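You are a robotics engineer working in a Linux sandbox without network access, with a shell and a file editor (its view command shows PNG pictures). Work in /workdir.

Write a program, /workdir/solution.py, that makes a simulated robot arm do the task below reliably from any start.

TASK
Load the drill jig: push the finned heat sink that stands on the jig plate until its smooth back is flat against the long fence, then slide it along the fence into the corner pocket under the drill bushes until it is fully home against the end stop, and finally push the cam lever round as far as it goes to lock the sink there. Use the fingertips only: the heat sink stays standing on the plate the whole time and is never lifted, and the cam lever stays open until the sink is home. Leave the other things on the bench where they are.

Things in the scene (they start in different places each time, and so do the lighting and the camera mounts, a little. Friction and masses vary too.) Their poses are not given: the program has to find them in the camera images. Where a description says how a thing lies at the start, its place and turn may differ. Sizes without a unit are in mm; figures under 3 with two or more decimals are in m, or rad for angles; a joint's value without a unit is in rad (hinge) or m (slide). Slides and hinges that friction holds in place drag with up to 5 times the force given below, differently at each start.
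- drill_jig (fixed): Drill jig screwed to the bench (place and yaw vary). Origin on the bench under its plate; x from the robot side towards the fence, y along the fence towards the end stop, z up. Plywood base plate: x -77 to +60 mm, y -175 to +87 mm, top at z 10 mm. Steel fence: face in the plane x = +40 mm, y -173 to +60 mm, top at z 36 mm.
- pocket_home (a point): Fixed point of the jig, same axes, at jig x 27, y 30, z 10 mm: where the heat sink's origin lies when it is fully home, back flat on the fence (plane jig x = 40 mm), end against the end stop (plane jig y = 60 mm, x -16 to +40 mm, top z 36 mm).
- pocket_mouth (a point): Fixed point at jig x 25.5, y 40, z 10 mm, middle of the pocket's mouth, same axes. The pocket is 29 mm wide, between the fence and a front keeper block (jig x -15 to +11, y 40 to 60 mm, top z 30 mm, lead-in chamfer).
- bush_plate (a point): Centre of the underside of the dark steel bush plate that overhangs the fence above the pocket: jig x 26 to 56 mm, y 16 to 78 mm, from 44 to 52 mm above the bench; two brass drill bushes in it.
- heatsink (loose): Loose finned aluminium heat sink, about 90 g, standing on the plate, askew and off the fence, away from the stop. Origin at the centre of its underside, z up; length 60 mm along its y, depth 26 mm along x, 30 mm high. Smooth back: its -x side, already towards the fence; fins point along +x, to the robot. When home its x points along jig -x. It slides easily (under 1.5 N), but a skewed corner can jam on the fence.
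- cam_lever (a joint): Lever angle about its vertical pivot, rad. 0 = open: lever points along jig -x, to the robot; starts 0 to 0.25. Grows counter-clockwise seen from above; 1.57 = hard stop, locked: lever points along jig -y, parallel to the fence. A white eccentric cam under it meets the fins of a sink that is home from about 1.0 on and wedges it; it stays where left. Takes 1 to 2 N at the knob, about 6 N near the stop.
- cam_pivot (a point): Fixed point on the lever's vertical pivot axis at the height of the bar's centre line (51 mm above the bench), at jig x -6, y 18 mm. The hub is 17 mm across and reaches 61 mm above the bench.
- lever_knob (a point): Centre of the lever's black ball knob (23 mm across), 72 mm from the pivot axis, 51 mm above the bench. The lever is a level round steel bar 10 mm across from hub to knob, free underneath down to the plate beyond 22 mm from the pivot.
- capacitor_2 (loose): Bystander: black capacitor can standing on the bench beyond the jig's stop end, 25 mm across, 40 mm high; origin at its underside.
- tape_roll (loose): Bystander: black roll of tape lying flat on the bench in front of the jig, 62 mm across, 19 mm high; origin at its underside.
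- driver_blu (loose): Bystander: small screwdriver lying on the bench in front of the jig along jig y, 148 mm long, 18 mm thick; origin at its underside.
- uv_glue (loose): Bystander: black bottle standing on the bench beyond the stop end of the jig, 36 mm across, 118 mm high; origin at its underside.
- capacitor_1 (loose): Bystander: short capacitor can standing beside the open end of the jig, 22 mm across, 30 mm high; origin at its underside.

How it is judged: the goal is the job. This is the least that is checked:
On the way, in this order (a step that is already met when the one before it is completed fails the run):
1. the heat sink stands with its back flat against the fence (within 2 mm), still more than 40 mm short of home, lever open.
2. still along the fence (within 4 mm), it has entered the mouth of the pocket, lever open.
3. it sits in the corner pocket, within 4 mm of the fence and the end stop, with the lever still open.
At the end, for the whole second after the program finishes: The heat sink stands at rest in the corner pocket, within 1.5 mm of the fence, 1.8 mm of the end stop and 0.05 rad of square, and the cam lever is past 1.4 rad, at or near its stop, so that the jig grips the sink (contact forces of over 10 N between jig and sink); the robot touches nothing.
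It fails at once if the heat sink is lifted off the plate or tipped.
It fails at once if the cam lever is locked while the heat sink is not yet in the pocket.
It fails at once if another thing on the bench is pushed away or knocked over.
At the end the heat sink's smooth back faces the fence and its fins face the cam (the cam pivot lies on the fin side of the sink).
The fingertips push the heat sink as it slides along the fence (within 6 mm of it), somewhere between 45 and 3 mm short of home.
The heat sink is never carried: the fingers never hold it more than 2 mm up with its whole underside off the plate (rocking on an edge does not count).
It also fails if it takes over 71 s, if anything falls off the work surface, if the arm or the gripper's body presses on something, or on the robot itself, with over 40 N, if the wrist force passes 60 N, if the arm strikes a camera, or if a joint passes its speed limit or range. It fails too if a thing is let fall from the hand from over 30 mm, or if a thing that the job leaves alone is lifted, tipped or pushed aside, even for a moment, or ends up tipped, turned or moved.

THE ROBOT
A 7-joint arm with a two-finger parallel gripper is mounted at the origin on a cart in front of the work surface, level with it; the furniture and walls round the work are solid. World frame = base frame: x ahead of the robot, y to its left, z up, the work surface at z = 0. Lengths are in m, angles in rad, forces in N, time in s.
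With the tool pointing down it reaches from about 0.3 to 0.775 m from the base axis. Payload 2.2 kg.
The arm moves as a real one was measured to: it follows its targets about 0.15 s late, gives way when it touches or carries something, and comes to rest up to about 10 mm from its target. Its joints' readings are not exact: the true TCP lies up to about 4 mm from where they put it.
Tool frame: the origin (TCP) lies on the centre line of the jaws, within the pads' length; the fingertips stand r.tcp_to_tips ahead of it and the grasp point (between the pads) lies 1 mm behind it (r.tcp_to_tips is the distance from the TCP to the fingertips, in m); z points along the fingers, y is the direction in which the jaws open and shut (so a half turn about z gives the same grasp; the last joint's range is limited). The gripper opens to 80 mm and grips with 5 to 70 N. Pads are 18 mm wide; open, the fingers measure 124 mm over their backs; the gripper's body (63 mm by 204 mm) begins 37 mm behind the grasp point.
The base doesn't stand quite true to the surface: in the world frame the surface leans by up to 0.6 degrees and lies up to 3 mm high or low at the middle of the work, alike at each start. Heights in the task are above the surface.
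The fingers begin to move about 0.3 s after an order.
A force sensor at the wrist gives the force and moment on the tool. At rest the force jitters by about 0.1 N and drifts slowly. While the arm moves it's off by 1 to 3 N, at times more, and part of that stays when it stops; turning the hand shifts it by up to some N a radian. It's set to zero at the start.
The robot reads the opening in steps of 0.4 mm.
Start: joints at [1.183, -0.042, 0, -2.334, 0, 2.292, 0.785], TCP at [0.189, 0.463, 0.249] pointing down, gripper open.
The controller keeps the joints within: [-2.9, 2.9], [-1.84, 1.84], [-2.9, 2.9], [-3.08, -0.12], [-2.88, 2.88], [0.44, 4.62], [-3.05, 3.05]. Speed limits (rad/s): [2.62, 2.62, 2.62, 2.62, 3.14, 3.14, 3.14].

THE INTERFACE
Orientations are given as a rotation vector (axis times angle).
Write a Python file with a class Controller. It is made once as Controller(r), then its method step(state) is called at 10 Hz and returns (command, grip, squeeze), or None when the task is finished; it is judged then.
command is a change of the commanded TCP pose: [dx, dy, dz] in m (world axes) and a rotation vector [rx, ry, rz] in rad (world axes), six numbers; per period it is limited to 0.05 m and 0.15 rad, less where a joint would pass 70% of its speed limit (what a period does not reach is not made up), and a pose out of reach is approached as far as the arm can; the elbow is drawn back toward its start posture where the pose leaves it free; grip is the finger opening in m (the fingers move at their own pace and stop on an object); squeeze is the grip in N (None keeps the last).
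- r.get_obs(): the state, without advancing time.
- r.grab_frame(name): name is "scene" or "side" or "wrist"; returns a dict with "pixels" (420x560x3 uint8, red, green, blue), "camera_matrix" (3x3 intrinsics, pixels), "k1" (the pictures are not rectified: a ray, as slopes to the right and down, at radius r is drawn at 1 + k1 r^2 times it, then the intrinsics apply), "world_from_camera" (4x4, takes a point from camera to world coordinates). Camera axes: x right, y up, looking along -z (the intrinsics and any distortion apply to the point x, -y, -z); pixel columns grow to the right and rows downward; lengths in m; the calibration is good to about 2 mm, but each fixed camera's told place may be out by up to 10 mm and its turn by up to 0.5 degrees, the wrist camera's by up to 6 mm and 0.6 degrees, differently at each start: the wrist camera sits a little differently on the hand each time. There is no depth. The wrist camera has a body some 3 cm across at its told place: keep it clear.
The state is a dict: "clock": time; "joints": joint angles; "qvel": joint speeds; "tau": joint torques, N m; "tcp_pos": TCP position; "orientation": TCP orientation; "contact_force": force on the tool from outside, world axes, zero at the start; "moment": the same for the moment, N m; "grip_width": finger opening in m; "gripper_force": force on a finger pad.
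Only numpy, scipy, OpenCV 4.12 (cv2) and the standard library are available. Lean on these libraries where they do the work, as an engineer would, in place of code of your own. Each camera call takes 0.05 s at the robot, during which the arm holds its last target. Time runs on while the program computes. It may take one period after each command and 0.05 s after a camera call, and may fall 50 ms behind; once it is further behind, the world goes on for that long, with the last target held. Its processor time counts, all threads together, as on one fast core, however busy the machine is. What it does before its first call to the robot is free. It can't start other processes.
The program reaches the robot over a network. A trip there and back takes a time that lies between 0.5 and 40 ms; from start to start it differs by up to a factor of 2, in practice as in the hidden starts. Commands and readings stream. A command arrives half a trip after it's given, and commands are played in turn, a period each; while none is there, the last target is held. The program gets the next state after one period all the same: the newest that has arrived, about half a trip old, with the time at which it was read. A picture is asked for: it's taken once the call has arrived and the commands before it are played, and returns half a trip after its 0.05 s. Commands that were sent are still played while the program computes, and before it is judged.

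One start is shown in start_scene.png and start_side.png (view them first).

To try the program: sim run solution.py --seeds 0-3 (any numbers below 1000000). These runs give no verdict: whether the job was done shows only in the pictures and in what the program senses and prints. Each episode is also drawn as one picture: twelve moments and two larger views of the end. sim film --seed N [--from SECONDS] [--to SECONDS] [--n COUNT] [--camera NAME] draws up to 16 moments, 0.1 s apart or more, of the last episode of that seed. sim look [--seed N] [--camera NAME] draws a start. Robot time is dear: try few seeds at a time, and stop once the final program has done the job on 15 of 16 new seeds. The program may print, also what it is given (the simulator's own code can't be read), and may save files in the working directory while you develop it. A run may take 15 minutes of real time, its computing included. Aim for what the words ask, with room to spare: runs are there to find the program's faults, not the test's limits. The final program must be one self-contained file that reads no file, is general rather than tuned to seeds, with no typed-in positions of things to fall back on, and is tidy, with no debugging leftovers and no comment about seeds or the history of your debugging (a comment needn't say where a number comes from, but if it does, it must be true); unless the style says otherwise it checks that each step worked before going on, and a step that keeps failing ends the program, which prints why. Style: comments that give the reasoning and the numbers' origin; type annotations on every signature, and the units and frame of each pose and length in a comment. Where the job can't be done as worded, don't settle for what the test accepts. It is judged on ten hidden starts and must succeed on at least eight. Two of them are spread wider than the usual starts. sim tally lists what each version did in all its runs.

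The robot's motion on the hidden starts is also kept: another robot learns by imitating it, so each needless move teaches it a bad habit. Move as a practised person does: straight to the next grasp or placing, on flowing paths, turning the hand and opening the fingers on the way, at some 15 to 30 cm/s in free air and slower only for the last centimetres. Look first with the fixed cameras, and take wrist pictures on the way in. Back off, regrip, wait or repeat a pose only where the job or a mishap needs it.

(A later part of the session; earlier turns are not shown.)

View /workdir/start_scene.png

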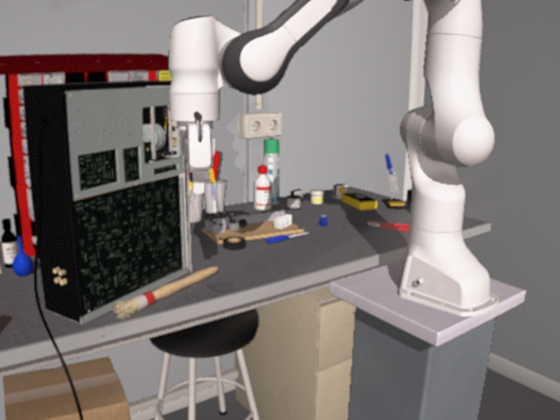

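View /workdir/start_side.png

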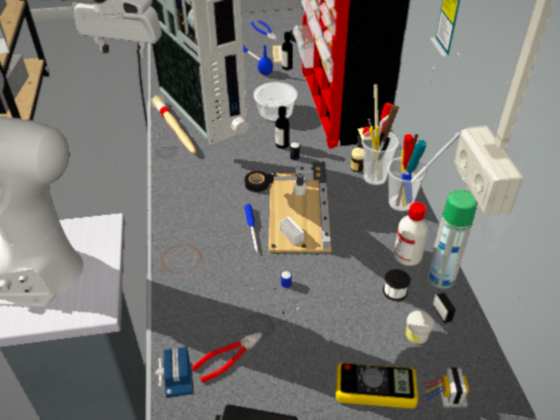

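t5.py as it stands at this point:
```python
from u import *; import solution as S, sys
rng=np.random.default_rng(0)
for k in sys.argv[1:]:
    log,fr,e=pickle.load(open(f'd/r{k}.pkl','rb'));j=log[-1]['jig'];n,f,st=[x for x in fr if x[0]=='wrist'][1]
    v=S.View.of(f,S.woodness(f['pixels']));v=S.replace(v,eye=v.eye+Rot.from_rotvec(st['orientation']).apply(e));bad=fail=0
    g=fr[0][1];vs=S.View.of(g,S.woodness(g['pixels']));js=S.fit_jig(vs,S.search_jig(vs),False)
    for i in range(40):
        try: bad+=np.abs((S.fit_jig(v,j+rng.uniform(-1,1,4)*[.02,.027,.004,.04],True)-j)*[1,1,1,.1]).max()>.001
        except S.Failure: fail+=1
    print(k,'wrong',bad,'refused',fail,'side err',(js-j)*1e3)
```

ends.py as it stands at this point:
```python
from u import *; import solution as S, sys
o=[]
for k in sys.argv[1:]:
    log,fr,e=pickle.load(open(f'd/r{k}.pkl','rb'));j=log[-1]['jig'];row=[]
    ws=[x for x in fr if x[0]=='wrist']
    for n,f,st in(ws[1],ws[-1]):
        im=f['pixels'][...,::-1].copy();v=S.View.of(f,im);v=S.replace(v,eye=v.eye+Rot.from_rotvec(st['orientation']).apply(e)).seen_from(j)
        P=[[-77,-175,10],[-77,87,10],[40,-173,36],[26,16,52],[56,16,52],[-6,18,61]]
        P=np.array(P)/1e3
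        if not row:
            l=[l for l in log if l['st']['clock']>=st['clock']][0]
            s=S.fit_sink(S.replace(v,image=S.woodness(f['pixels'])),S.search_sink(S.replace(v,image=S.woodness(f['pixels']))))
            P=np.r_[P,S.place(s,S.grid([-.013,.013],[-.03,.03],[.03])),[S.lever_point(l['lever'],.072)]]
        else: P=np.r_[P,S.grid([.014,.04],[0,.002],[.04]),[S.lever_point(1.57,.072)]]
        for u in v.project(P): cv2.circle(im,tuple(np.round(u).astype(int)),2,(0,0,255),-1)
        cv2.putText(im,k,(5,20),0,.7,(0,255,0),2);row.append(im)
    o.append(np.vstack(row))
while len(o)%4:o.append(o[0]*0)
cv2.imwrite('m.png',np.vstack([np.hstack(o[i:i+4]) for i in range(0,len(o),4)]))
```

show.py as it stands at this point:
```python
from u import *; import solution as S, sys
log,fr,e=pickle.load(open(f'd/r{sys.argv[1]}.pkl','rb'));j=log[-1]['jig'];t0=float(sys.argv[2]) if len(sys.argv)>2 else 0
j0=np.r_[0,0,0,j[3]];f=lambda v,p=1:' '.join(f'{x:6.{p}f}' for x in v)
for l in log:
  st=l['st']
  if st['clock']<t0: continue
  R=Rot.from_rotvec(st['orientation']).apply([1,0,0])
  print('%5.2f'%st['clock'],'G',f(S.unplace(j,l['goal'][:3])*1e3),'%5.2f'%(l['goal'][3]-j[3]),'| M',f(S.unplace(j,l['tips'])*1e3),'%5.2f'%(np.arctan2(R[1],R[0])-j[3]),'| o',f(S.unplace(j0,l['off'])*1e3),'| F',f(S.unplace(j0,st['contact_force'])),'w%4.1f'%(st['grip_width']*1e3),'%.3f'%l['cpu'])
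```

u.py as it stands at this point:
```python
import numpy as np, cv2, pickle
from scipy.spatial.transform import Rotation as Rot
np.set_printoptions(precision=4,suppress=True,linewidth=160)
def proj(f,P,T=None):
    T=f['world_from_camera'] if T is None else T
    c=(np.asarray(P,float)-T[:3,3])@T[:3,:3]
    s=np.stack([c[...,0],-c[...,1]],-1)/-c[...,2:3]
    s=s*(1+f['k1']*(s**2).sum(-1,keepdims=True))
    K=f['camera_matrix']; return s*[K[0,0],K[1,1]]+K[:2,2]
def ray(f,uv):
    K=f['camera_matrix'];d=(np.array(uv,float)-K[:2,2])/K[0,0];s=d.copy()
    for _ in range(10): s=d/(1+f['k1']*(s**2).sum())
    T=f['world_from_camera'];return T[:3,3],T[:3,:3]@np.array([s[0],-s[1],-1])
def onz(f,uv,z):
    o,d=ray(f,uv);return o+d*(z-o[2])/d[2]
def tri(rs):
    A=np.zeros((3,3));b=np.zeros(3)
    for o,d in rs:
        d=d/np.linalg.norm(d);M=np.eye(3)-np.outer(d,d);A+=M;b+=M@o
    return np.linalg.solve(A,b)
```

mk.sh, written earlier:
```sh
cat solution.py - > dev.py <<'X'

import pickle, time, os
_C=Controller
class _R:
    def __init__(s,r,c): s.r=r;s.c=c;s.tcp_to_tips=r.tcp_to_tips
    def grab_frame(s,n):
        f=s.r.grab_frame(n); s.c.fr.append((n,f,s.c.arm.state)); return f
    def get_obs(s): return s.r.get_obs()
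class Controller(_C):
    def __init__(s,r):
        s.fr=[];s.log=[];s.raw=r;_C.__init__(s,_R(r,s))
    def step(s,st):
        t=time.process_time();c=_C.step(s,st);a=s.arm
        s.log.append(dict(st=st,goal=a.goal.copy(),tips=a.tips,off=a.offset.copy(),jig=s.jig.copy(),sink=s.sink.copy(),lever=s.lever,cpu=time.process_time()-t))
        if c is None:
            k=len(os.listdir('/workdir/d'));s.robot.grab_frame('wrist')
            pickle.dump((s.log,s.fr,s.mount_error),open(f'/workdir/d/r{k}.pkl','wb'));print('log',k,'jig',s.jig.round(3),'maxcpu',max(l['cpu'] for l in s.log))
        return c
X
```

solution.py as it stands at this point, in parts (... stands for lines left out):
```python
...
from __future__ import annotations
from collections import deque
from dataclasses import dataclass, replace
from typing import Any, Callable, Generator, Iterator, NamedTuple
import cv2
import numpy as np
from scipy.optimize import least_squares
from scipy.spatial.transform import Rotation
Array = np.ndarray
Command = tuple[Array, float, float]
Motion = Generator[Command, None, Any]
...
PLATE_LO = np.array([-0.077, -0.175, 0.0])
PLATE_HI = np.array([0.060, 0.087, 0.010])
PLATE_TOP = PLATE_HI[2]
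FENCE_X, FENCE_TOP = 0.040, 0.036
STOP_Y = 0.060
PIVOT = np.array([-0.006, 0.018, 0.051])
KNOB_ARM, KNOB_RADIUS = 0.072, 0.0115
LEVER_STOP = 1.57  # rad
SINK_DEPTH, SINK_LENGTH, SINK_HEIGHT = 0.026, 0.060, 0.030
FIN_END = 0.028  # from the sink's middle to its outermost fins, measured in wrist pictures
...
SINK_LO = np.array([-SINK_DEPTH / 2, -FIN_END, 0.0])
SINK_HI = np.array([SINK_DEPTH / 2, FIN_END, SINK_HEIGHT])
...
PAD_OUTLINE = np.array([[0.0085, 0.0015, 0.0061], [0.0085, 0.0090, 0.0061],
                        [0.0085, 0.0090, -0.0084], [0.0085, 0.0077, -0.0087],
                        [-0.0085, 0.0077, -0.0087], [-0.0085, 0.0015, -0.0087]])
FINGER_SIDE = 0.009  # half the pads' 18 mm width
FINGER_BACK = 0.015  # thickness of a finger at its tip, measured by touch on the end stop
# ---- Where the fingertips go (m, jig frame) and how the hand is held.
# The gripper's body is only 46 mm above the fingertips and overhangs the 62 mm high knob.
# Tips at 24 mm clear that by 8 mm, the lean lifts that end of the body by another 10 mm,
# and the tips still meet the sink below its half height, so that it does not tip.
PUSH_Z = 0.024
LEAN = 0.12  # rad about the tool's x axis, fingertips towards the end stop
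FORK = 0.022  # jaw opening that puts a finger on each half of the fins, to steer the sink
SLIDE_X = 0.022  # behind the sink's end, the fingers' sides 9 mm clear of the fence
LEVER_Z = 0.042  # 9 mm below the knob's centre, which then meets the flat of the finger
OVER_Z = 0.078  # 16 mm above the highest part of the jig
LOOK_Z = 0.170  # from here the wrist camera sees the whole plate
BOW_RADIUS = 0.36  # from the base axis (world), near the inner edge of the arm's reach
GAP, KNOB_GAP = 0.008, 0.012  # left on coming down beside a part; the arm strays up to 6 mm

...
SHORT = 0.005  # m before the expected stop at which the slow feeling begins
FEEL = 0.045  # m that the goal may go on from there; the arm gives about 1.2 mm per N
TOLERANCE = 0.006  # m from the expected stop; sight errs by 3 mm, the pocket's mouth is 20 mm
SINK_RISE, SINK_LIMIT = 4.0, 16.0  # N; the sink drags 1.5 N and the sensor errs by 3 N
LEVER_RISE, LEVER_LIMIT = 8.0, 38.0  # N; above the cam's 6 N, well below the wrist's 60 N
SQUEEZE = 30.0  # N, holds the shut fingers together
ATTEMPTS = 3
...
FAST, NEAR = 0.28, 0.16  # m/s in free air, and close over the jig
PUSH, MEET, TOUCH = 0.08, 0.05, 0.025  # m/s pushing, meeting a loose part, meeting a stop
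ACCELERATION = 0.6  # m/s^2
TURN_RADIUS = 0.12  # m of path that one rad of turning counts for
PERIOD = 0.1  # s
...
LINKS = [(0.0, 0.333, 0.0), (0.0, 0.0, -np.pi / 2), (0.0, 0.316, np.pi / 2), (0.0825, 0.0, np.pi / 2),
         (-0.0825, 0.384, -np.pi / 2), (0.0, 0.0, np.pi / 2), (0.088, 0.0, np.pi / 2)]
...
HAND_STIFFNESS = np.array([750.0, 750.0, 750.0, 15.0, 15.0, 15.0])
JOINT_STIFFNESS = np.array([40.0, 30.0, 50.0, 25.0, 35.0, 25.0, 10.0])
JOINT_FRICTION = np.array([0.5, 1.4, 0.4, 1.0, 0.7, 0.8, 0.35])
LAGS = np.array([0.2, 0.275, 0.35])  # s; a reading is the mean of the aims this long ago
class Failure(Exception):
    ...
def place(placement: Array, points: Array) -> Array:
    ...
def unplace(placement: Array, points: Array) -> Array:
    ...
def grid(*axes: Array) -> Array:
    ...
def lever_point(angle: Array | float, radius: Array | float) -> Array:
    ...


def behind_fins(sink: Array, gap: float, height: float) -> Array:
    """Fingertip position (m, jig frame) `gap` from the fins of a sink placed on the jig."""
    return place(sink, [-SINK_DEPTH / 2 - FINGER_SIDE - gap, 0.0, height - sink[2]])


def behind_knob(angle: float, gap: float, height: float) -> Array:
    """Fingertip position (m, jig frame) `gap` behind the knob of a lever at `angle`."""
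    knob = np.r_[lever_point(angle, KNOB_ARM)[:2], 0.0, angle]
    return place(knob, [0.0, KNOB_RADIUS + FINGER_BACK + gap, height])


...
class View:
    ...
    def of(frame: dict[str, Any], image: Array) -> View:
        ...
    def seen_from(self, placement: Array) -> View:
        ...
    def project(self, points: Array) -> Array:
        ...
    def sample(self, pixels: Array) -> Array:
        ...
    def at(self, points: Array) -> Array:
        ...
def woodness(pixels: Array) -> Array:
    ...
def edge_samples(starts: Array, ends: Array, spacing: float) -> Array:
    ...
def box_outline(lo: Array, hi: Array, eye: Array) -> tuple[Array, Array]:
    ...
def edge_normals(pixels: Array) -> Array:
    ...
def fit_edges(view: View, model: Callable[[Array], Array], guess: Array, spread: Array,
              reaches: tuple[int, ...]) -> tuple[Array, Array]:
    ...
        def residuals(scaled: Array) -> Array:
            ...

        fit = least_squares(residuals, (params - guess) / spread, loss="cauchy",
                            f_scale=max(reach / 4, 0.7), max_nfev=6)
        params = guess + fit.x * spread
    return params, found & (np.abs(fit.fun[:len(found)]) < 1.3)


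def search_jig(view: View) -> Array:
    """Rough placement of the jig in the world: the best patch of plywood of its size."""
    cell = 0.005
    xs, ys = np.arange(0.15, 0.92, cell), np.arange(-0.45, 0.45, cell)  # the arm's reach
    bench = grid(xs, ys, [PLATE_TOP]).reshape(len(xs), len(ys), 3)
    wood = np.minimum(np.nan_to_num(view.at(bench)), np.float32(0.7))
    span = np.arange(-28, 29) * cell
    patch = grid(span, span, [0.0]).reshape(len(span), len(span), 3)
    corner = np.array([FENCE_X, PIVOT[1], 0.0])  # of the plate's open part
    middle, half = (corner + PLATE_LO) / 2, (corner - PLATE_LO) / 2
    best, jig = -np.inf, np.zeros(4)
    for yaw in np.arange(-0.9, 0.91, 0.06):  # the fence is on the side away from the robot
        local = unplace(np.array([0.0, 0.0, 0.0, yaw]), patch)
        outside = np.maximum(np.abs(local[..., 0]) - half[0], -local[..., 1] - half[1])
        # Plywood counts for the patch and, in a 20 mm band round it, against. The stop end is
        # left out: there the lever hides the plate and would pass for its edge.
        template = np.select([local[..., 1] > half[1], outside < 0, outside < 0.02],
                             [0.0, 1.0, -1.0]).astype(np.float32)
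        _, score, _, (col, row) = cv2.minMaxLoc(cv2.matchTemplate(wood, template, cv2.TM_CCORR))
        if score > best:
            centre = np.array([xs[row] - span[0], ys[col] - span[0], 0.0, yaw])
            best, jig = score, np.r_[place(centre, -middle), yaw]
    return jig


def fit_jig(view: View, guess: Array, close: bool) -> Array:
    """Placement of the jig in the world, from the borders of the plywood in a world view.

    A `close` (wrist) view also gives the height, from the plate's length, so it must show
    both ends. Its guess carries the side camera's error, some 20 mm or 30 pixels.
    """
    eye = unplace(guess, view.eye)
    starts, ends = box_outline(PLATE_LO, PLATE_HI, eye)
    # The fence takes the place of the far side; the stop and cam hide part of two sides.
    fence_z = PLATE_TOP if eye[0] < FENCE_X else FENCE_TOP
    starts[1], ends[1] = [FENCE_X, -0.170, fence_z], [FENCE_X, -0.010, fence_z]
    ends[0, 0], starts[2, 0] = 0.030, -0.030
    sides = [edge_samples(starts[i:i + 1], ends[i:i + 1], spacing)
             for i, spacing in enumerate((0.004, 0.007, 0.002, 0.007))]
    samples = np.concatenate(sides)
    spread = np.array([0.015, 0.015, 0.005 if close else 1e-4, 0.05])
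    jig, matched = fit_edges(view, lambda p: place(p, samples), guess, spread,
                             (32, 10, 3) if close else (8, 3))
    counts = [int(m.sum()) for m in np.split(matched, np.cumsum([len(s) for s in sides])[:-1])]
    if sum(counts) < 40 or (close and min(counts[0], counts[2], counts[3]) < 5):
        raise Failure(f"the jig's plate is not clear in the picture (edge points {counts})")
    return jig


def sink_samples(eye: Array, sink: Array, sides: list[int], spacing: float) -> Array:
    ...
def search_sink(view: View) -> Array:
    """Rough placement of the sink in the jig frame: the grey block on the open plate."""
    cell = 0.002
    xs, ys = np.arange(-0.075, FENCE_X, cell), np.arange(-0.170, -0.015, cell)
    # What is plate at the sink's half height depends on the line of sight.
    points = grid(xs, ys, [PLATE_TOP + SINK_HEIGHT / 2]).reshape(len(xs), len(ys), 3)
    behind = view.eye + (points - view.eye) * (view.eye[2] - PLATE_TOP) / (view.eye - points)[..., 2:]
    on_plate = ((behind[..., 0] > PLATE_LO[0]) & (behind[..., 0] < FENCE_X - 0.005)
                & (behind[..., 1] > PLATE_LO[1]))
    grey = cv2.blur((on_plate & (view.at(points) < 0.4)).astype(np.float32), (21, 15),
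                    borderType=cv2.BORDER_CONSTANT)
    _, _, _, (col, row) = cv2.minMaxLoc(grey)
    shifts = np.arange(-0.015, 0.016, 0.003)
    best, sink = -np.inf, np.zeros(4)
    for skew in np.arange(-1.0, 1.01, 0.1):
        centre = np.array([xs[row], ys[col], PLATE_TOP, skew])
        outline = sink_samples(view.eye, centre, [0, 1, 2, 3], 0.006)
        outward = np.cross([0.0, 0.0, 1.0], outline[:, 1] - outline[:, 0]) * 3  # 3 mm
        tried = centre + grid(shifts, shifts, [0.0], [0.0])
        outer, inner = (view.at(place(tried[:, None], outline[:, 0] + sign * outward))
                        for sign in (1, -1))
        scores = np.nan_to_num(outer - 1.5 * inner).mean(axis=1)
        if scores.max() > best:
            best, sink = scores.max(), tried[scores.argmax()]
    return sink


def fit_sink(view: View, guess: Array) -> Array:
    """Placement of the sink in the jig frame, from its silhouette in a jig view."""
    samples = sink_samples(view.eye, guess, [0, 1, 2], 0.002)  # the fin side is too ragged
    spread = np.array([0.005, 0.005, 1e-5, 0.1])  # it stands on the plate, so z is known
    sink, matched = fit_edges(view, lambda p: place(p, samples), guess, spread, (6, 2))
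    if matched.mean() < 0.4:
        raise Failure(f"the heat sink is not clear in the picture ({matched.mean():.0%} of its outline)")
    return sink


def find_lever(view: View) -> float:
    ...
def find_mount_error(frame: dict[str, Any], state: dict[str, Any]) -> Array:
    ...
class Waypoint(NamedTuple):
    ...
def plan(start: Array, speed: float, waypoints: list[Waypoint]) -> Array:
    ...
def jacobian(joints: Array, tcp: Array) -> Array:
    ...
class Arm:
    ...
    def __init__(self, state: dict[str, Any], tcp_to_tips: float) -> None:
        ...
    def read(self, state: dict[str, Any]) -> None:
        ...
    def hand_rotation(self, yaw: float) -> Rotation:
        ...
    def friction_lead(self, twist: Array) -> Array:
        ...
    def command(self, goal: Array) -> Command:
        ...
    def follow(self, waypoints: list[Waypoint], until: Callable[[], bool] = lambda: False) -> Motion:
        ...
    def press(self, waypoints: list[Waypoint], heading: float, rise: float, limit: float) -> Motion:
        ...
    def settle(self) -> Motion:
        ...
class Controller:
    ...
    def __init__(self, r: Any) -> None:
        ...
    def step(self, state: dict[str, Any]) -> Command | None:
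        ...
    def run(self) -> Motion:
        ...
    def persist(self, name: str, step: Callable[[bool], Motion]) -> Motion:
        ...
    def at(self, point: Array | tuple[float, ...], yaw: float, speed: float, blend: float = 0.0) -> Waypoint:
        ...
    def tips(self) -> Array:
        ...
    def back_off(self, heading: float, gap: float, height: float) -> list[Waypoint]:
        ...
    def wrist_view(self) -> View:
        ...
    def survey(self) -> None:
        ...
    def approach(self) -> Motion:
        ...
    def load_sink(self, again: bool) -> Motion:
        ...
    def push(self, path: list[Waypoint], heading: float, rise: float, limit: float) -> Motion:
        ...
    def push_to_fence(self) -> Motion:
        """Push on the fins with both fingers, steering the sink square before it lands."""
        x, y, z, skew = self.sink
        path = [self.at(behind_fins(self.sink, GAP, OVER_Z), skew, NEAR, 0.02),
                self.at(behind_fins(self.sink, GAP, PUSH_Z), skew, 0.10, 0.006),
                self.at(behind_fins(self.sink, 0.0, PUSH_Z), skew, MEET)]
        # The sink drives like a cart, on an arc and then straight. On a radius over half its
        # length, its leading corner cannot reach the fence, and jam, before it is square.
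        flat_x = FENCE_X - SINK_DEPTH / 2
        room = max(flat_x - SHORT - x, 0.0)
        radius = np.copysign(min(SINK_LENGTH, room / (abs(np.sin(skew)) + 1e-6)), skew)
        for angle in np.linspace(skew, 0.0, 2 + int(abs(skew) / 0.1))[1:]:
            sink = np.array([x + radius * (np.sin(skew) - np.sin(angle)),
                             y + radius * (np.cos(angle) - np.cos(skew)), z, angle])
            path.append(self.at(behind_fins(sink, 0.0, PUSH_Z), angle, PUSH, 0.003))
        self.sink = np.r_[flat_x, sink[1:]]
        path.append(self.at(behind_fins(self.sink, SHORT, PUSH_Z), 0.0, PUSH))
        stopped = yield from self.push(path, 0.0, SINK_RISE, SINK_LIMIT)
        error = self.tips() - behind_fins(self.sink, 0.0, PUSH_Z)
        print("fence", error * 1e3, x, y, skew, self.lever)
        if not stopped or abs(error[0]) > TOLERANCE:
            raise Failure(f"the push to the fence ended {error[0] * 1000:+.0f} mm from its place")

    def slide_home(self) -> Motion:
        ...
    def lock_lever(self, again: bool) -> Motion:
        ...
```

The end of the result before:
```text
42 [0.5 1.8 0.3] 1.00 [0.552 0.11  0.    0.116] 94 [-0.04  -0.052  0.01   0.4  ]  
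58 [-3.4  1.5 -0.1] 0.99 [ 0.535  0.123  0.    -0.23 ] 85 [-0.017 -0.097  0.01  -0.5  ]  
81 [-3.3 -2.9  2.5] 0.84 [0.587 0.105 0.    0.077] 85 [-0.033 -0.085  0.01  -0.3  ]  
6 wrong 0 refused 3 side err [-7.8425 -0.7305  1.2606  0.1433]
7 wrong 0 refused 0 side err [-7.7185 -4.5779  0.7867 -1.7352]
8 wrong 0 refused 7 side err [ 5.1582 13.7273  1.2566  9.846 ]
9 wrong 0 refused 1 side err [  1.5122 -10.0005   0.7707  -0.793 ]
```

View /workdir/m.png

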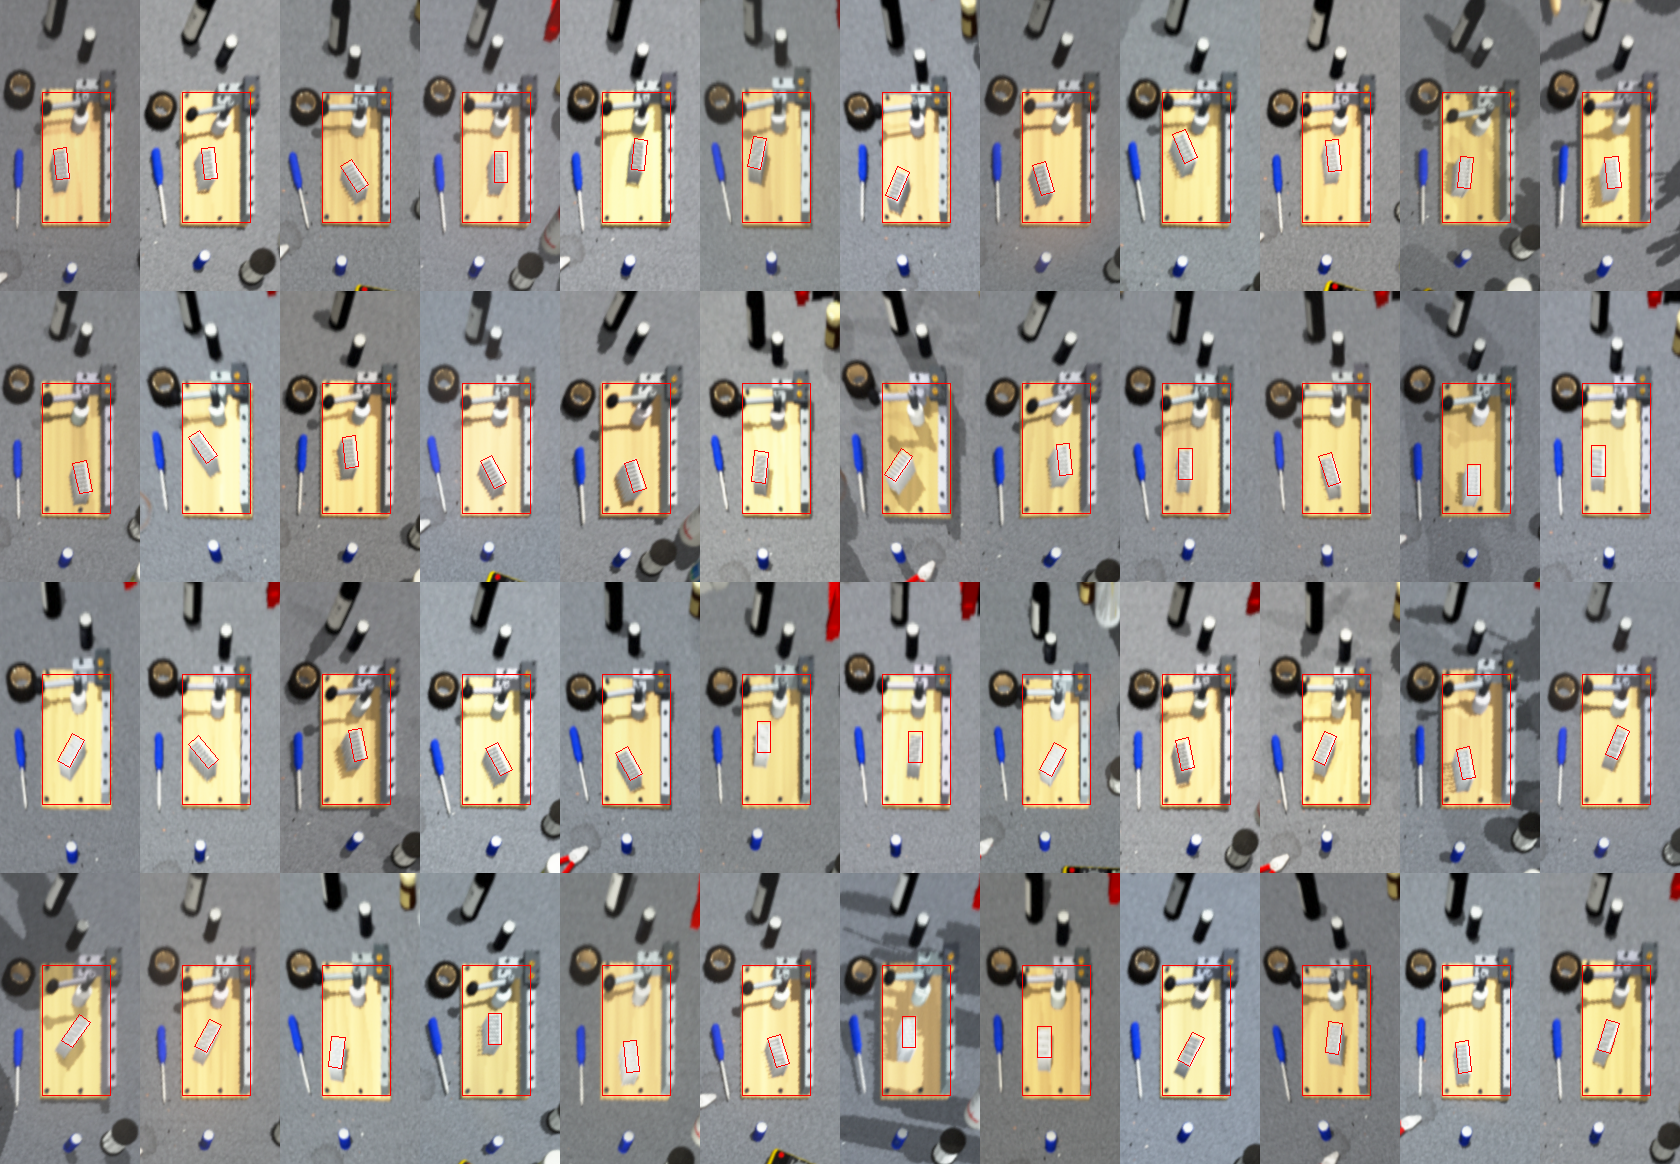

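```bash
cd /workdir; python3 - <<'E'
s=open('solution.py').read()
s=s.replace('''    spread = np.array([0.015, 0.015, 0.005 if close else 1e-4, 0.05])
    jig, matched = fit_edges(view, lambda p: place(p, samples), guess, spread,
                             (32, 10, 3) if close else (8, 3))
''','''    if close:
        shifts = np.arange(-0.032, 0.033, 0.004)
        guess, _ = best_contrast(view, samples, guess + grid(shifts, shifts, [0.0], [0.0]), 0.005)
    spread = np.array([0.015, 0.015, 0.005 if close else 1e-4, 0.05])
    jig, matched = fit_edges(view, lambda p: place(p, samples), guess, spread,
                             (14, 6, 3) if close else (8, 3))
''')
s=s.replace("some 20 mm or 30 pixels.","up to some 25 mm.")
s=s.replace('''def search_jig(''','''def best_contrast(view: View, samples: Array, tried: Array, margin: float) -> tuple[Array, float]:
    """The placement among `tried` that best has plywood `margin` (m) to the left of level
    edge samples and none as far to their right, and its score."""
    left = np.cross([0.0, 0.0, 1.0], samples[:, 1] - samples[:, 0]) * margin / 0.001
    wood, other = (view.at(place(tried[:, None], samples[:, 0] + side)) for side in (left, -left))
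    scores = np.nan_to_num(wood - 1.5 * other).mean(axis=1)
    return tried[scores.argmax()], float(scores.max())


def search_jig(''')
a=s.index("    best, sink = -np.inf");b=s.index("def fit_sink")
s=s[:a]+'''    results = []
    for skew in np.arange(-1.0, 1.01, 0.1):  # the back is already towards the fence
        centre = np.array([xs[row], ys[col], PLATE_TOP, skew])
        outline = sink_samples(view.eye, centre, [0, 1, 2, 3], 0.006)
        results.append(best_contrast(view, outline, centre + grid(shifts, shifts, [0.0], [0.0]), 0.003))
    return max(results, key=lambda result: result[1])[0]


'''+s[b:]
a=s.index("        x, y, z, skew = self.sink");b=s.index("        stopped = yield from self.push(path, 0.0")
s=s[:a]+'''        skew, course = self.sink[3], sink_course(self.sink)
        path = [self.at(behind_fins(self.sink, GAP, OVER_Z), skew, NEAR, 0.02),
                self.at(behind_fins(self.sink, GAP, PUSH_Z), skew, 0.10, 0.006),
                self.at(behind_fins(self.sink, 0.0, PUSH_Z), skew, MEET)]
        path += [self.at(behind_fins(sink, 0.0, PUSH_Z), sink[3], PUSH, 0.003) for sink in course]
        self.sink = course[-1] + [SHORT, 0.0, 0.0, 0.0]
'''+s[b:]
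s=s.replace('x, y, skew, self.lever)','course[0], self.sink, skew, self.lever)')
s=s.replace('''def behind_knob(''','''def sink_course(sink: Array) -> Array:
    """Placements (jig frame) through which to push a sink till it is square, SHORT of the fence.

    The sink drives like a cart, on an arc and then straight. On a radius over half its
    length, its leading corner cannot reach the fence, and jam, before it is square.
    """
    x, y, z, skew = sink
    room = max(FENCE_X - SINK_DEPTH / 2 - SHORT - x, 0.001)
    radius = np.copysign(min(0.7 * SINK_LENGTH, 0.9 * room / (abs(np.sin(skew)) + 1e-6)), skew)
    angles = np.linspace(skew, 0.0, 2 + int(abs(skew) / 0.1))[1:]
    course = np.c_[x + radius * (np.sin(skew) - np.sin(angles)),
                   y + radius * (np.cos(angles) - np.cos(skew)), np.full_like(angles, z), angles]
    course = np.vstack([course, np.r_[x + room, course[-1, 1:]]])
    # The pads' friction easily takes it sideways by 1 in 4, which brings it into the lane.
    sideways = np.clip(np.clip(course[-1, 1], *LANE) - course[-1, 1], -room / 4, room / 4)
    course[:, 1] += sideways * (course[:, 0] - x) / room
    return course


def behind_knob(''')
s=s.replace('''SLIDE_X = 0.022''','''LANE = (-0.122, -0.055)  # y of the sink's middle at which it clears the plate's screws and the cam
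SLIDE_X = 0.022''')
open('solution.py','w').write(s)
E
python3 t5.py 6 7 8 9; sh mk.sh; for s in 42 40 59 65; do sim run dev.py --seeds $s; done; python3 ends.py $(ls -tr d | tail -4 | sed 's/r//;s/.pkl//')
```

View /workdir/m.png

```text
6 wrong 0 refused 0 side err [-7.8425 -0.7305  1.2606  0.1433]
7 wrong 0 refused 0 side err [-7.7185 -4.5779  0.7867 -1.7352]
8 wrong 0 refused 0 side err [ 5.1582 13.7273  1.2566  9.846 ]
9 wrong 0 refused 0 side err [  1.5122 -10.0005   0.7707  -0.793 ]
seed 42: ran (14.77 s)
  peaks (forces smoothed over 0.04 s; joint_speed as a share of its limit): {'wrist_N': 20.48, 'joint_speed': 0.35}
  printed:
    fence [-0.97110537 -0.11295328 -0.84945235] [-0.03864038 -0.05565135  0.01000027  0.3544881 ] [ 0.027      -0.055       0.01000027  0.        ] 0.4431101265437154 0.020000000000000157
    home [-0.67686843 -0.36950851  0.32410335]
    lever [-2.73995135  0.30765042  2.81692391]
    seen 1.5500000000000016
    Done: the heat sink is home and the cam lever is locked.
    log 545116 jig [ 0.545  0.117 -0.002  0.163] maxcpu 0.12262083300000004
seed 42 drawn, picture: /workdir/pics/film_12_42.png
1 run
seed 40: ran (15.88 s)
  peaks (forces smoothed over 0.04 s; joint_speed as a share of its limit): {'wrist_N': 23.19, 'joint_speed': 0.37}
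  printed:
    fence [-0.56046235 -0.07822403 -1.31477019] [-0.03809615 -0.12886169  0.0099998  -0.26989099] [ 0.027     -0.122      0.0099998  0.       ] -0.3598546561871989 0.16000000000000028
    home [ 0.12640333 -0.03716704  0.00838905]
    lever [-1.64840697 -1.03897421  2.44696482]
    seen 1.5500000000000016
    Done: the heat sink is home and the cam lever is locked.
    log 559045 jig [ 0.56   0.045 -0.001 -0.35 ] maxcpu 0.10878664900000001
seed 40 drawn, picture: /workdir/pics/film_13_40.png
1 run
seed 59: ran (15.58 s)
  peaks (forces smoothed over 0.04 s; joint_speed as a share of its limit): {'wrist_N': 18.62, 'joint_speed': 0.36}
  printed:
    fence [ 0.30420857 -0.66513982 -1.26508001] [-0.03501752 -0.09998046  0.01000008  0.62664224] [ 0.027      -0.09200051  0.01000008  0.        ] 0.7161625612569497 0.030000000000000165
    home [0.0234438  0.24731949 0.16248909]
    lever [-1.43668285  0.20743886  2.25957134]
    seen 1.5700000000000016
    Done: the heat sink is home and the cam lever is locked.
    log 557088 jig [ 0.558  0.089 -0.002 -0.095] maxcpu 0.06884336200000002
seed 59 drawn, picture: /workdir/pics/film_14_59.png
1 run
seed 65: ran (15.89 s)
  peaks (forces smoothed over 0.04 s; joint_speed as a share of its limit): {'wrist_N': 21.78, 'joint_speed': 0.36}
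  printed:
    fence [-1.79245924  1.59144639  0.26307371] [-0.01510495 -0.10797526  0.01000047 -0.41862407] [ 0.027      -0.111602    0.01000047  0.        ] -0.5023488856313051 0.020000000000000157
    home [ 1.64436095  2.89096461 -1.87560267]
    lever [-3.41915953  2.15102103  3.03704356]
    seen 1.5300000000000016
    Done: the heat sink is home and the cam lever is locked.
    log 616028 jig [ 0.617 -0.029 -0.001 -0.218] maxcpu 0.096610731
seed 65 drawn, picture: /workdir/pics/film_15_65.png
1 run
```

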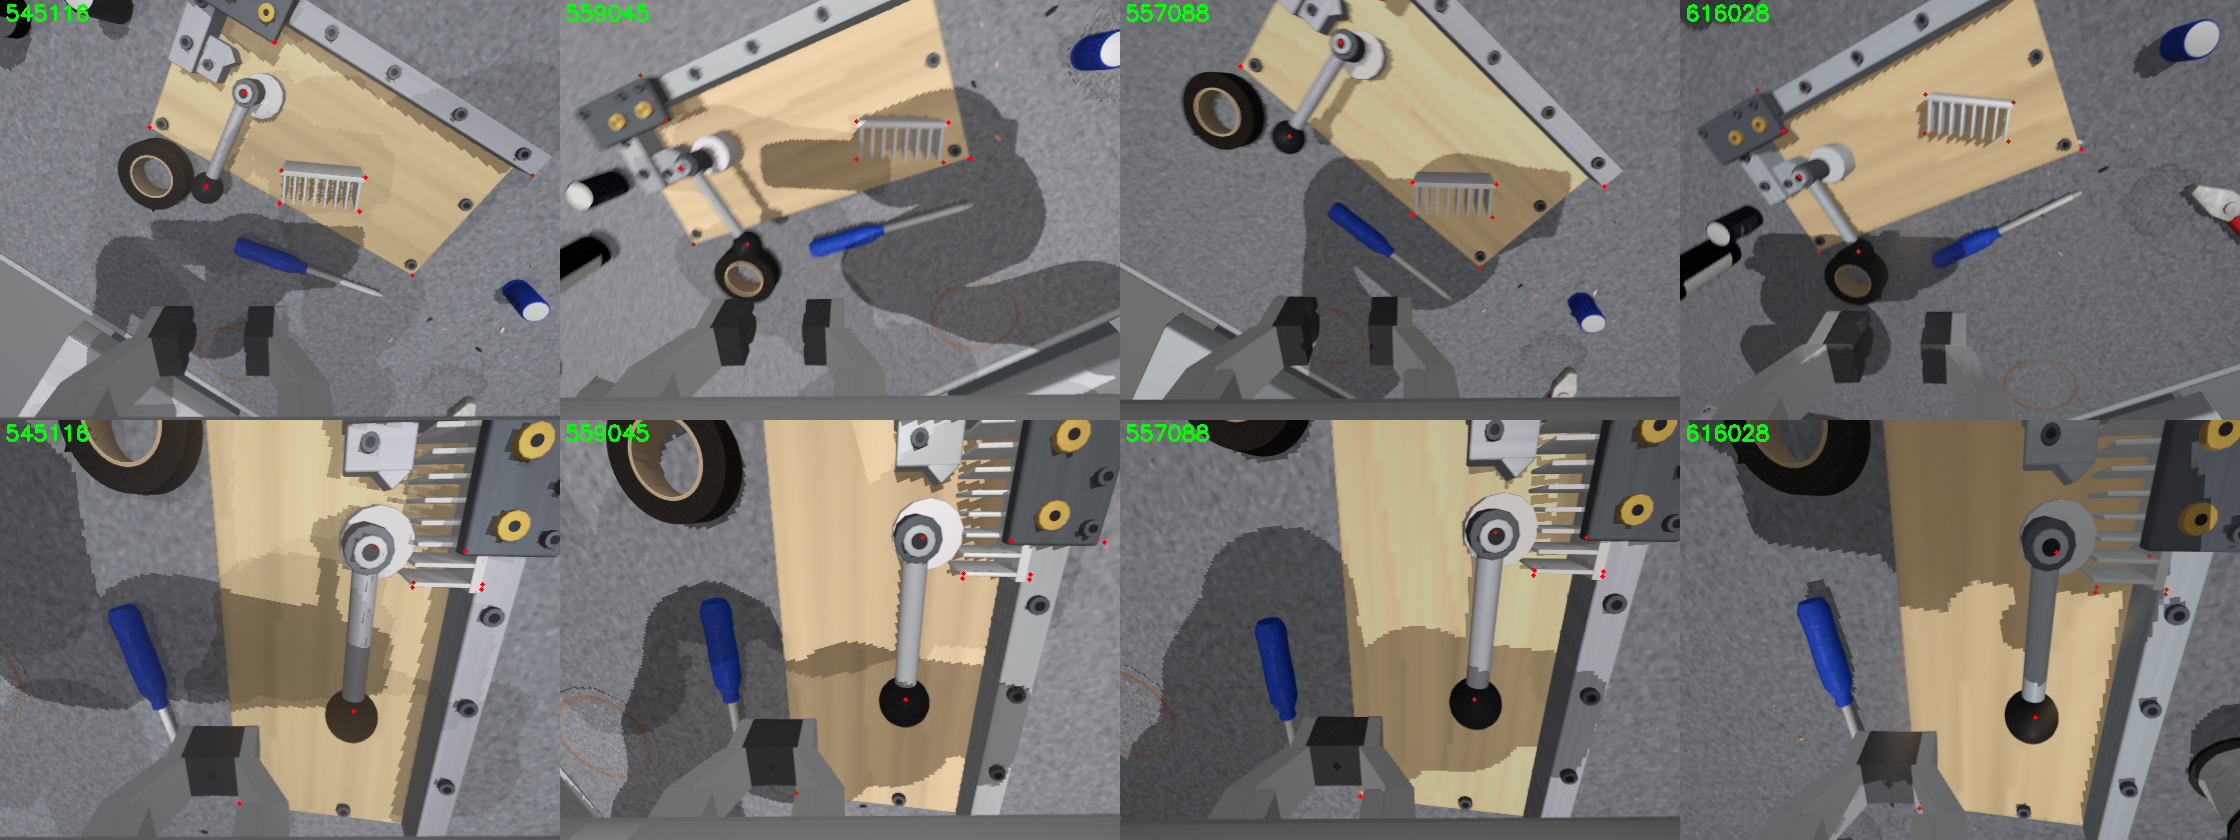

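```bash
cd /workdir; a=$(sim film --seed 59 --from 3.6 --to 9.6 --n 16 --camera wrist | awk '{print $2}'); b=$(sim film --seed 40 --from 3.6 --to 9.6 --n 16 --camera wrist| awk '{print $2}'); python3 -c "
import cv2,numpy as np
cv2.imwrite('m.png',cv2.convertScaleAbs(np.hstack([cv2.imread('$a'),cv2.imread('$b')]),alpha=1.5))"; python3 show.py 557088 2.4 | head -50 | cut -c1-130; python3 - <<'E'
from u import *; import solution as S, glob
for p in sorted(glob.glob('d/r*.pkl'))[1:]:
    log,fr,e=pickle.load(open(p,'rb'));j=log[-1]['jig'];T=np.array([S.unplace(j,l['tips']) for l in log]);F=np.array([l['st']['contact_force'] for l in log])
    low=T[:,2]<.033; pre=np.arange(len(T))<np.argmax(low)
    # clearance of hand corners from the PC corner
    d=min(np.linalg.norm(l['st']['tcp_pos'][:2]+Rot.from_rotvec(l['st']['orientation']).apply(c)[:2]-[.37,.39]) for l in log[:25] for c in([.03,.102,0],[-.03,.102,0],[.1,.04,0]))
    print(p,'minz %.1f'%(T[:,2].min()*1e3),'Fz low',F[low,2].min().round(1),F[low,2].max().round(1),'|F| low',np.linalg.norm(F[low],axis=1).max().round(1),'free',np.linalg.norm(F[pre],axis=1).max().round(1),'pc %.3f'%d)
E
```

View /workdir/m.png

```text
 2.41 G  -53.7  -87.6  138.7  0.70 | M  -81.1  -54.2  178.1  0.72 | o   -0.5   -6.2    1.7 | F    0.3   -1.4    1.3 w21.9 0.000
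 2.51 G  -55.3  -95.5  124.8  0.70 | M  -67.9  -68.3  165.5  0.71 | o   -1.0   -6.2    1.6 | F    1.9   -0.0    1.9 w21.9 0.066
 2.67 G  -56.8 -103.4  110.9  0.71 | M  -58.0  -84.8  139.3  0.69 | o   -1.8   -5.9    0.6 | F    0.8   -2.4   -1.1 w21.9 0.001
 2.77 G  -58.4 -111.2   97.1  0.71 | M  -57.1  -88.7  126.0  0.69 | o   -2.3   -4.0    0.1 | F    1.6    0.2   -0.6 w21.9 0.000
 2.87 G  -59.7 -117.7   83.3  0.71 | M  -58.5  -93.9  114.1  0.70 | o   -2.9   -2.5   -0.9 | F    0.1   -0.8    0.3 w21.9 0.001
 2.97 G  -60.4 -121.0   70.7  0.72 | M  -60.3 -102.5  102.5  0.70 | o   -3.7   -2.2   -2.0 | F   -0.1    0.5   -1.5 w21.9 0.000
 3.07 G  -60.6 -122.0   59.6  0.72 | M  -61.9 -112.5   90.5  0.71 | o   -4.5   -2.8   -2.5 | F   -0.9   -0.7    1.0 w21.9 0.000
 3.17 G  -60.6 -122.0   49.6  0.72 | M  -62.9 -119.7   78.6  0.71 | o   -5.2   -3.4   -2.7 | F    0.7   -1.4   -0.2 w21.9 0.000
 3.27 G  -60.6 -122.0   39.6  0.72 | M  -63.8 -121.7   67.5  0.71 | o   -6.0   -3.4   -2.7 | F   -0.8    0.0    0.3 w21.9 0.000
 3.37 G  -60.6 -122.0   30.0  0.72 | M  -62.4 -120.1   57.9  0.72 | o   -6.2   -2.5   -2.4 | F    0.5   -0.6    0.5 w21.9 0.001
 3.47 G  -59.2 -120.8   24.4  0.72 | M  -59.9 -118.2   48.6  0.72 | o   -5.6   -1.3   -1.9 | F    1.9   -0.4    0.1 w21.9 0.000
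 3.57 G  -55.3 -117.4   24.0  0.72 | M  -58.9 -118.3   38.4  0.72 | o   -5.1   -0.5   -1.7 | F    0.5    0.6   -0.5 w21.9 0.000
 3.67 G  -53.7 -114.9   24.0  0.67 | M  -58.5 -119.7   28.9  0.72 | o   -4.8   -0.4   -2.1 | F   -0.4   -1.3   -0.0 w21.9 0.000
 3.77 G  -52.5 -112.2   24.0  0.61 | M  -56.1 -119.0   23.8  0.72 | o   -4.4   -0.5   -2.6 | F    0.6   -1.3   -1.6 w21.9 0.000
 3.87 G  -51.0 -109.7   24.0  0.55 | M  -51.3 -116.1   23.8  0.70 | o   -3.1   -0.2   -2.4 | F    1.2   -1.0   -0.9 w21.9 0.001
 3.97 G  -49.4 -107.2   24.0  0.49 | M  -49.3 -112.6   24.6  0.66 | o   -2.1    0.3   -2.1 | F    0.8   -0.4    0.2 w21.9 0.000
 4.07 G  -47.7 -104.8   24.0  0.42 | M  -48.4 -109.8   24.7  0.61 | o   -1.3    0.8   -2.0 | F    0.7   -1.0    0.0 w21.9 0.000
 4.17 G  -45.8 -102.6   24.0  0.36 | M  -47.2 -107.2   24.8  0.55 | o   -0.6    1.2   -1.8 | F    0.2   -0.9   -1.1 w21.9 0.000
 4.27 G  -43.8 -100.4   24.0  0.30 | M  -46.5 -105.0   24.6  0.49 | o   -0.1    1.5   -1.7 | F    0.5   -0.8   -0.4 w21.9 0.001
 4.37 G  -41.7  -98.4   24.0  0.24 | M  -45.6 -103.2   24.4  0.43 | o    0.1    1.7   -1.6 | F    0.1   -1.3    0.9 w21.9 0.002
 4.47 G  -39.4  -96.5   24.0  0.18 | M  -44.5 -101.4   24.3  0.37 | o    0.2    1.8   -1.6 | F    0.4    0.2    0.6 w21.9 0.002
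 4.57 G  -37.0  -94.8   24.0  0.11 | M  -43.2  -99.7   24.2  0.31 | o    0.1    1.8   -1.5 | F    1.3   -0.3   -0.7 w21.9 0.001
 4.67 G  -34.6  -93.3   24.0  0.05 | M  -41.9  -97.9   24.3  0.25 | o   -0.2    1.7   -1.4 | F    0.1   -1.0   -0.5 w21.9 0.000
 4.77 G  -31.9  -92.1   24.0  0.01 | M  -40.5  -96.3   24.4  0.18 | o   -0.7    1.7   -1.3 | F   -0.1   -0.6   -0.1 w21.9 0.000
 4.87 G  -25.7  -92.0   24.0  0.00 | M  -38.9  -94.8   24.7  0.12 | o   -1.5    1.6   -1.1 | F    0.3   -2.4   -0.8 w21.9 0.001
 4.97 G  -17.7  -92.0   24.0  0.00 | M  -36.6  -93.4   25.0  0.07 | o   -2.1    1.5   -0.8 | F    0.1   -1.5   -0.7 w21.9 0.000
 5.07 G   -9.7  -92.0   24.0  0.00 | M  -31.3  -92.5   26.0  0.03 | o   -2.3    1.5   -0.2 | F   -0.7   -1.6   -0.9 w21.9 0.000
 5.17 G   -1.7  -92.0   24.0 -0.00 | M  -22.6  -92.2   27.2  0.01 | o   -1.7    1.4    0.7 | F    0.6   -2.0   -0.9 w21.9 0.000
 5.27 G    2.8  -92.0   24.0  0.00 | M  -13.6  -92.2   27.3  0.01 | o   -1.0    1.4    1.5 | F    0.3   -1.5    0.8 w21.9 0.000
 5.37 G    5.3  -92.0   24.0  0.00 | M   -5.6  -92.4   26.1  0.00 | o   -1.0    1.4    1.5 | F    0.6   -2.0   -0.6 w21.9 0.001
 5.47 G    7.8  -92.0   24.0  0.00 | M    0.6  -92.7   24.3  0.00 | o   -1.0    1.4    1.5 | F    0.9   -2.5    0.6 w21.9 0.000
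 5.57 G   10.3  -92.0   24.0  0.00 | M    4.5  -92.8   22.9  0.00 | o   -1.0    1.4    1.5 | F   -0.3   -1.2    0.9 w21.9 0.000
 5.67 G   12.8  -92.0   24.0  0.00 | M    5.3  -92.7   22.6  0.00 | o   -1.0    1.4    1.5 | F   -4.8   -1.5    4.4 w21.9 0.002
 5.77 G    2.2  -92.7   23.1  0.00 | M    5.3  -92.7   22.7 -0.00 | o   -1.0    1.4    1.5 | F   -6.2   -1.5    3.4 w21.9 0.002
 5.87 G   -3.9  -95.1   23.9  0.00 | M    5.2  -92.7   22.8 -0.00 | o   -1.0    1.4    1.5 | F   -6.4   -1.3    3.4 w21.9 0.000
 5.97 G   -4.7 -102.9   24.0  0.00 | M    4.3  -92.8   22.0 -0.00 | o   -1.0    1.4    1.5 | F    1.7   -1.9    0.7 w21.9 0.002
 6.07 G   -4.7 -115.9   24.0  0.00 | M   -0.4  -94.1   19.4 -0.01 | o   -1.0    1.4    1.5 | F    1.1   -0.6   -0.3 w21.9 0.000
 6.17 G   -4.7 -130.6   24.0  0.00 | M   -5.3  -99.0   18.0 -0.01 | o   -1.0    1.4    1.5 | F    0.8   -1.6   -1.2 w16.6 0.000
 6.27 G   -3.6 -140.5   24.0  0.00 | M   -6.3 -110.1   19.4 -0.02 | o   -1.7    0.1   -0.3 | F   -0.4   -1.6    0.3 w 7.2 0.000
 6.37 G    3.8 -144.9   24.0  0.00 | M   -4.5 -126.4   21.7 -0.02 | o   -1.4   -2.0   -0.5 | F    0.6   -2.4    0.2 w 1.1 0.000
 6.47 G   11.9 -145.0   24.0  0.00 | M   -3.7 -141.1   22.9 -0.02 | o   -1.1   -4.4   -0.5 | F    1.2   -2.8   -0.0 w 0.4 0.000
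 6.57 G   18.7 -143.5   24.0  0.00 | M   -0.4 -147.3   25.1 -0.01 | o   -1.1   -5.5    0.1 | F    0.2   -2.0    0.8 w 0.4 0.001
 6.67 G   20.0 -138.3   24.0  0.00 | M    7.4 -145.0   27.6 -0.00 | o   -0.6   -4.7    1.3 | F    1.1   -2.3    0.9 w 0.4 0.000
 6.77 G   20.0 -133.1   24.0  0.00 | M   15.2 -139.3   28.0 -0.00 | o   -0.1   -2.5    2.3 | F    0.6   -1.3   -0.1 w 0.4 0.000
 6.87 G   20.2 -126.0   24.0  0.00 | M   19.8 -134.5   25.6  0.00 | o    0.2   -0.7    2.2 | F    1.2   -1.9    0.7 w 0.4 0.001
 6.97 G   20.3 -118.0   24.0  0.00 | M   20.0 -131.1   22.3  0.00 | o    0.0    0.4    1.3 | F    0.6   -2.2    1.0 w 0.4 0.000
 7.07 G   20.5 -110.0   24.0  0.00 | M   19.2 -127.7   20.9  0.00 | o   -0.4    0.7    0.4 | F    0.8   -3.0   -0.1 w 0.4 0.000
 7.17 G   20.7 -102.0   24.0  0.00 | M   19.1 -121.7   20.9  0.00 | o   -0.6    1.1   -0.3 | F    0.1   -2.3    0.3 w 0.4 0.000
 7.27 G   20.8  -94.0   24.0  0.00 | M   19.2 -113.4   21.1  0.00 | o   -0.9    1.8   -0.9 | F    0.6   -1.0   -1.1 w 0.4 0.000
 7.37 G   21.0  -86.0   24.0  0.00 | M   19.2 -104.5   21.3  0.00 | o   -1.2    2.9   -1.5 | F    1.3   -1.5   -0.3 w 0.4 0.000
d/r545116.pkl minz 18.0 Fz low -1.8 3.4 |F| low 7.4 free 3.7 pc 0.037
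d/r557088.pkl minz 18.0 Fz low -1.9 4.5 |F| low 9.3 free 2.8 pc 0.035
d/r559045.pkl minz 17.7 Fz low -1.4 3.0 |F| low 7.8 free 3.3 pc 0.031
d/r6.pkl minz 17.7 Fz low -1.5 6.1 |F| low 7.9 free 4.5 pc 0.031
d/r616028.pkl minz 18.7 Fz low -1.5 10.1 |F| low 13.7 free 3.4 pc 0.029
d/r7.pkl minz 19.1 Fz low -1.7 4.1 |F| low 7.4 free 3.6 pc 0.039
d/r8.pkl minz 18.2 Fz low -1.5 5.0 |F| low 8.4 free 4.0 pc 0.034
d/r9.pkl minz 18.0 Fz low -1.6 6.4 |F| low 9.6 free 3.8 pc 0.034
```

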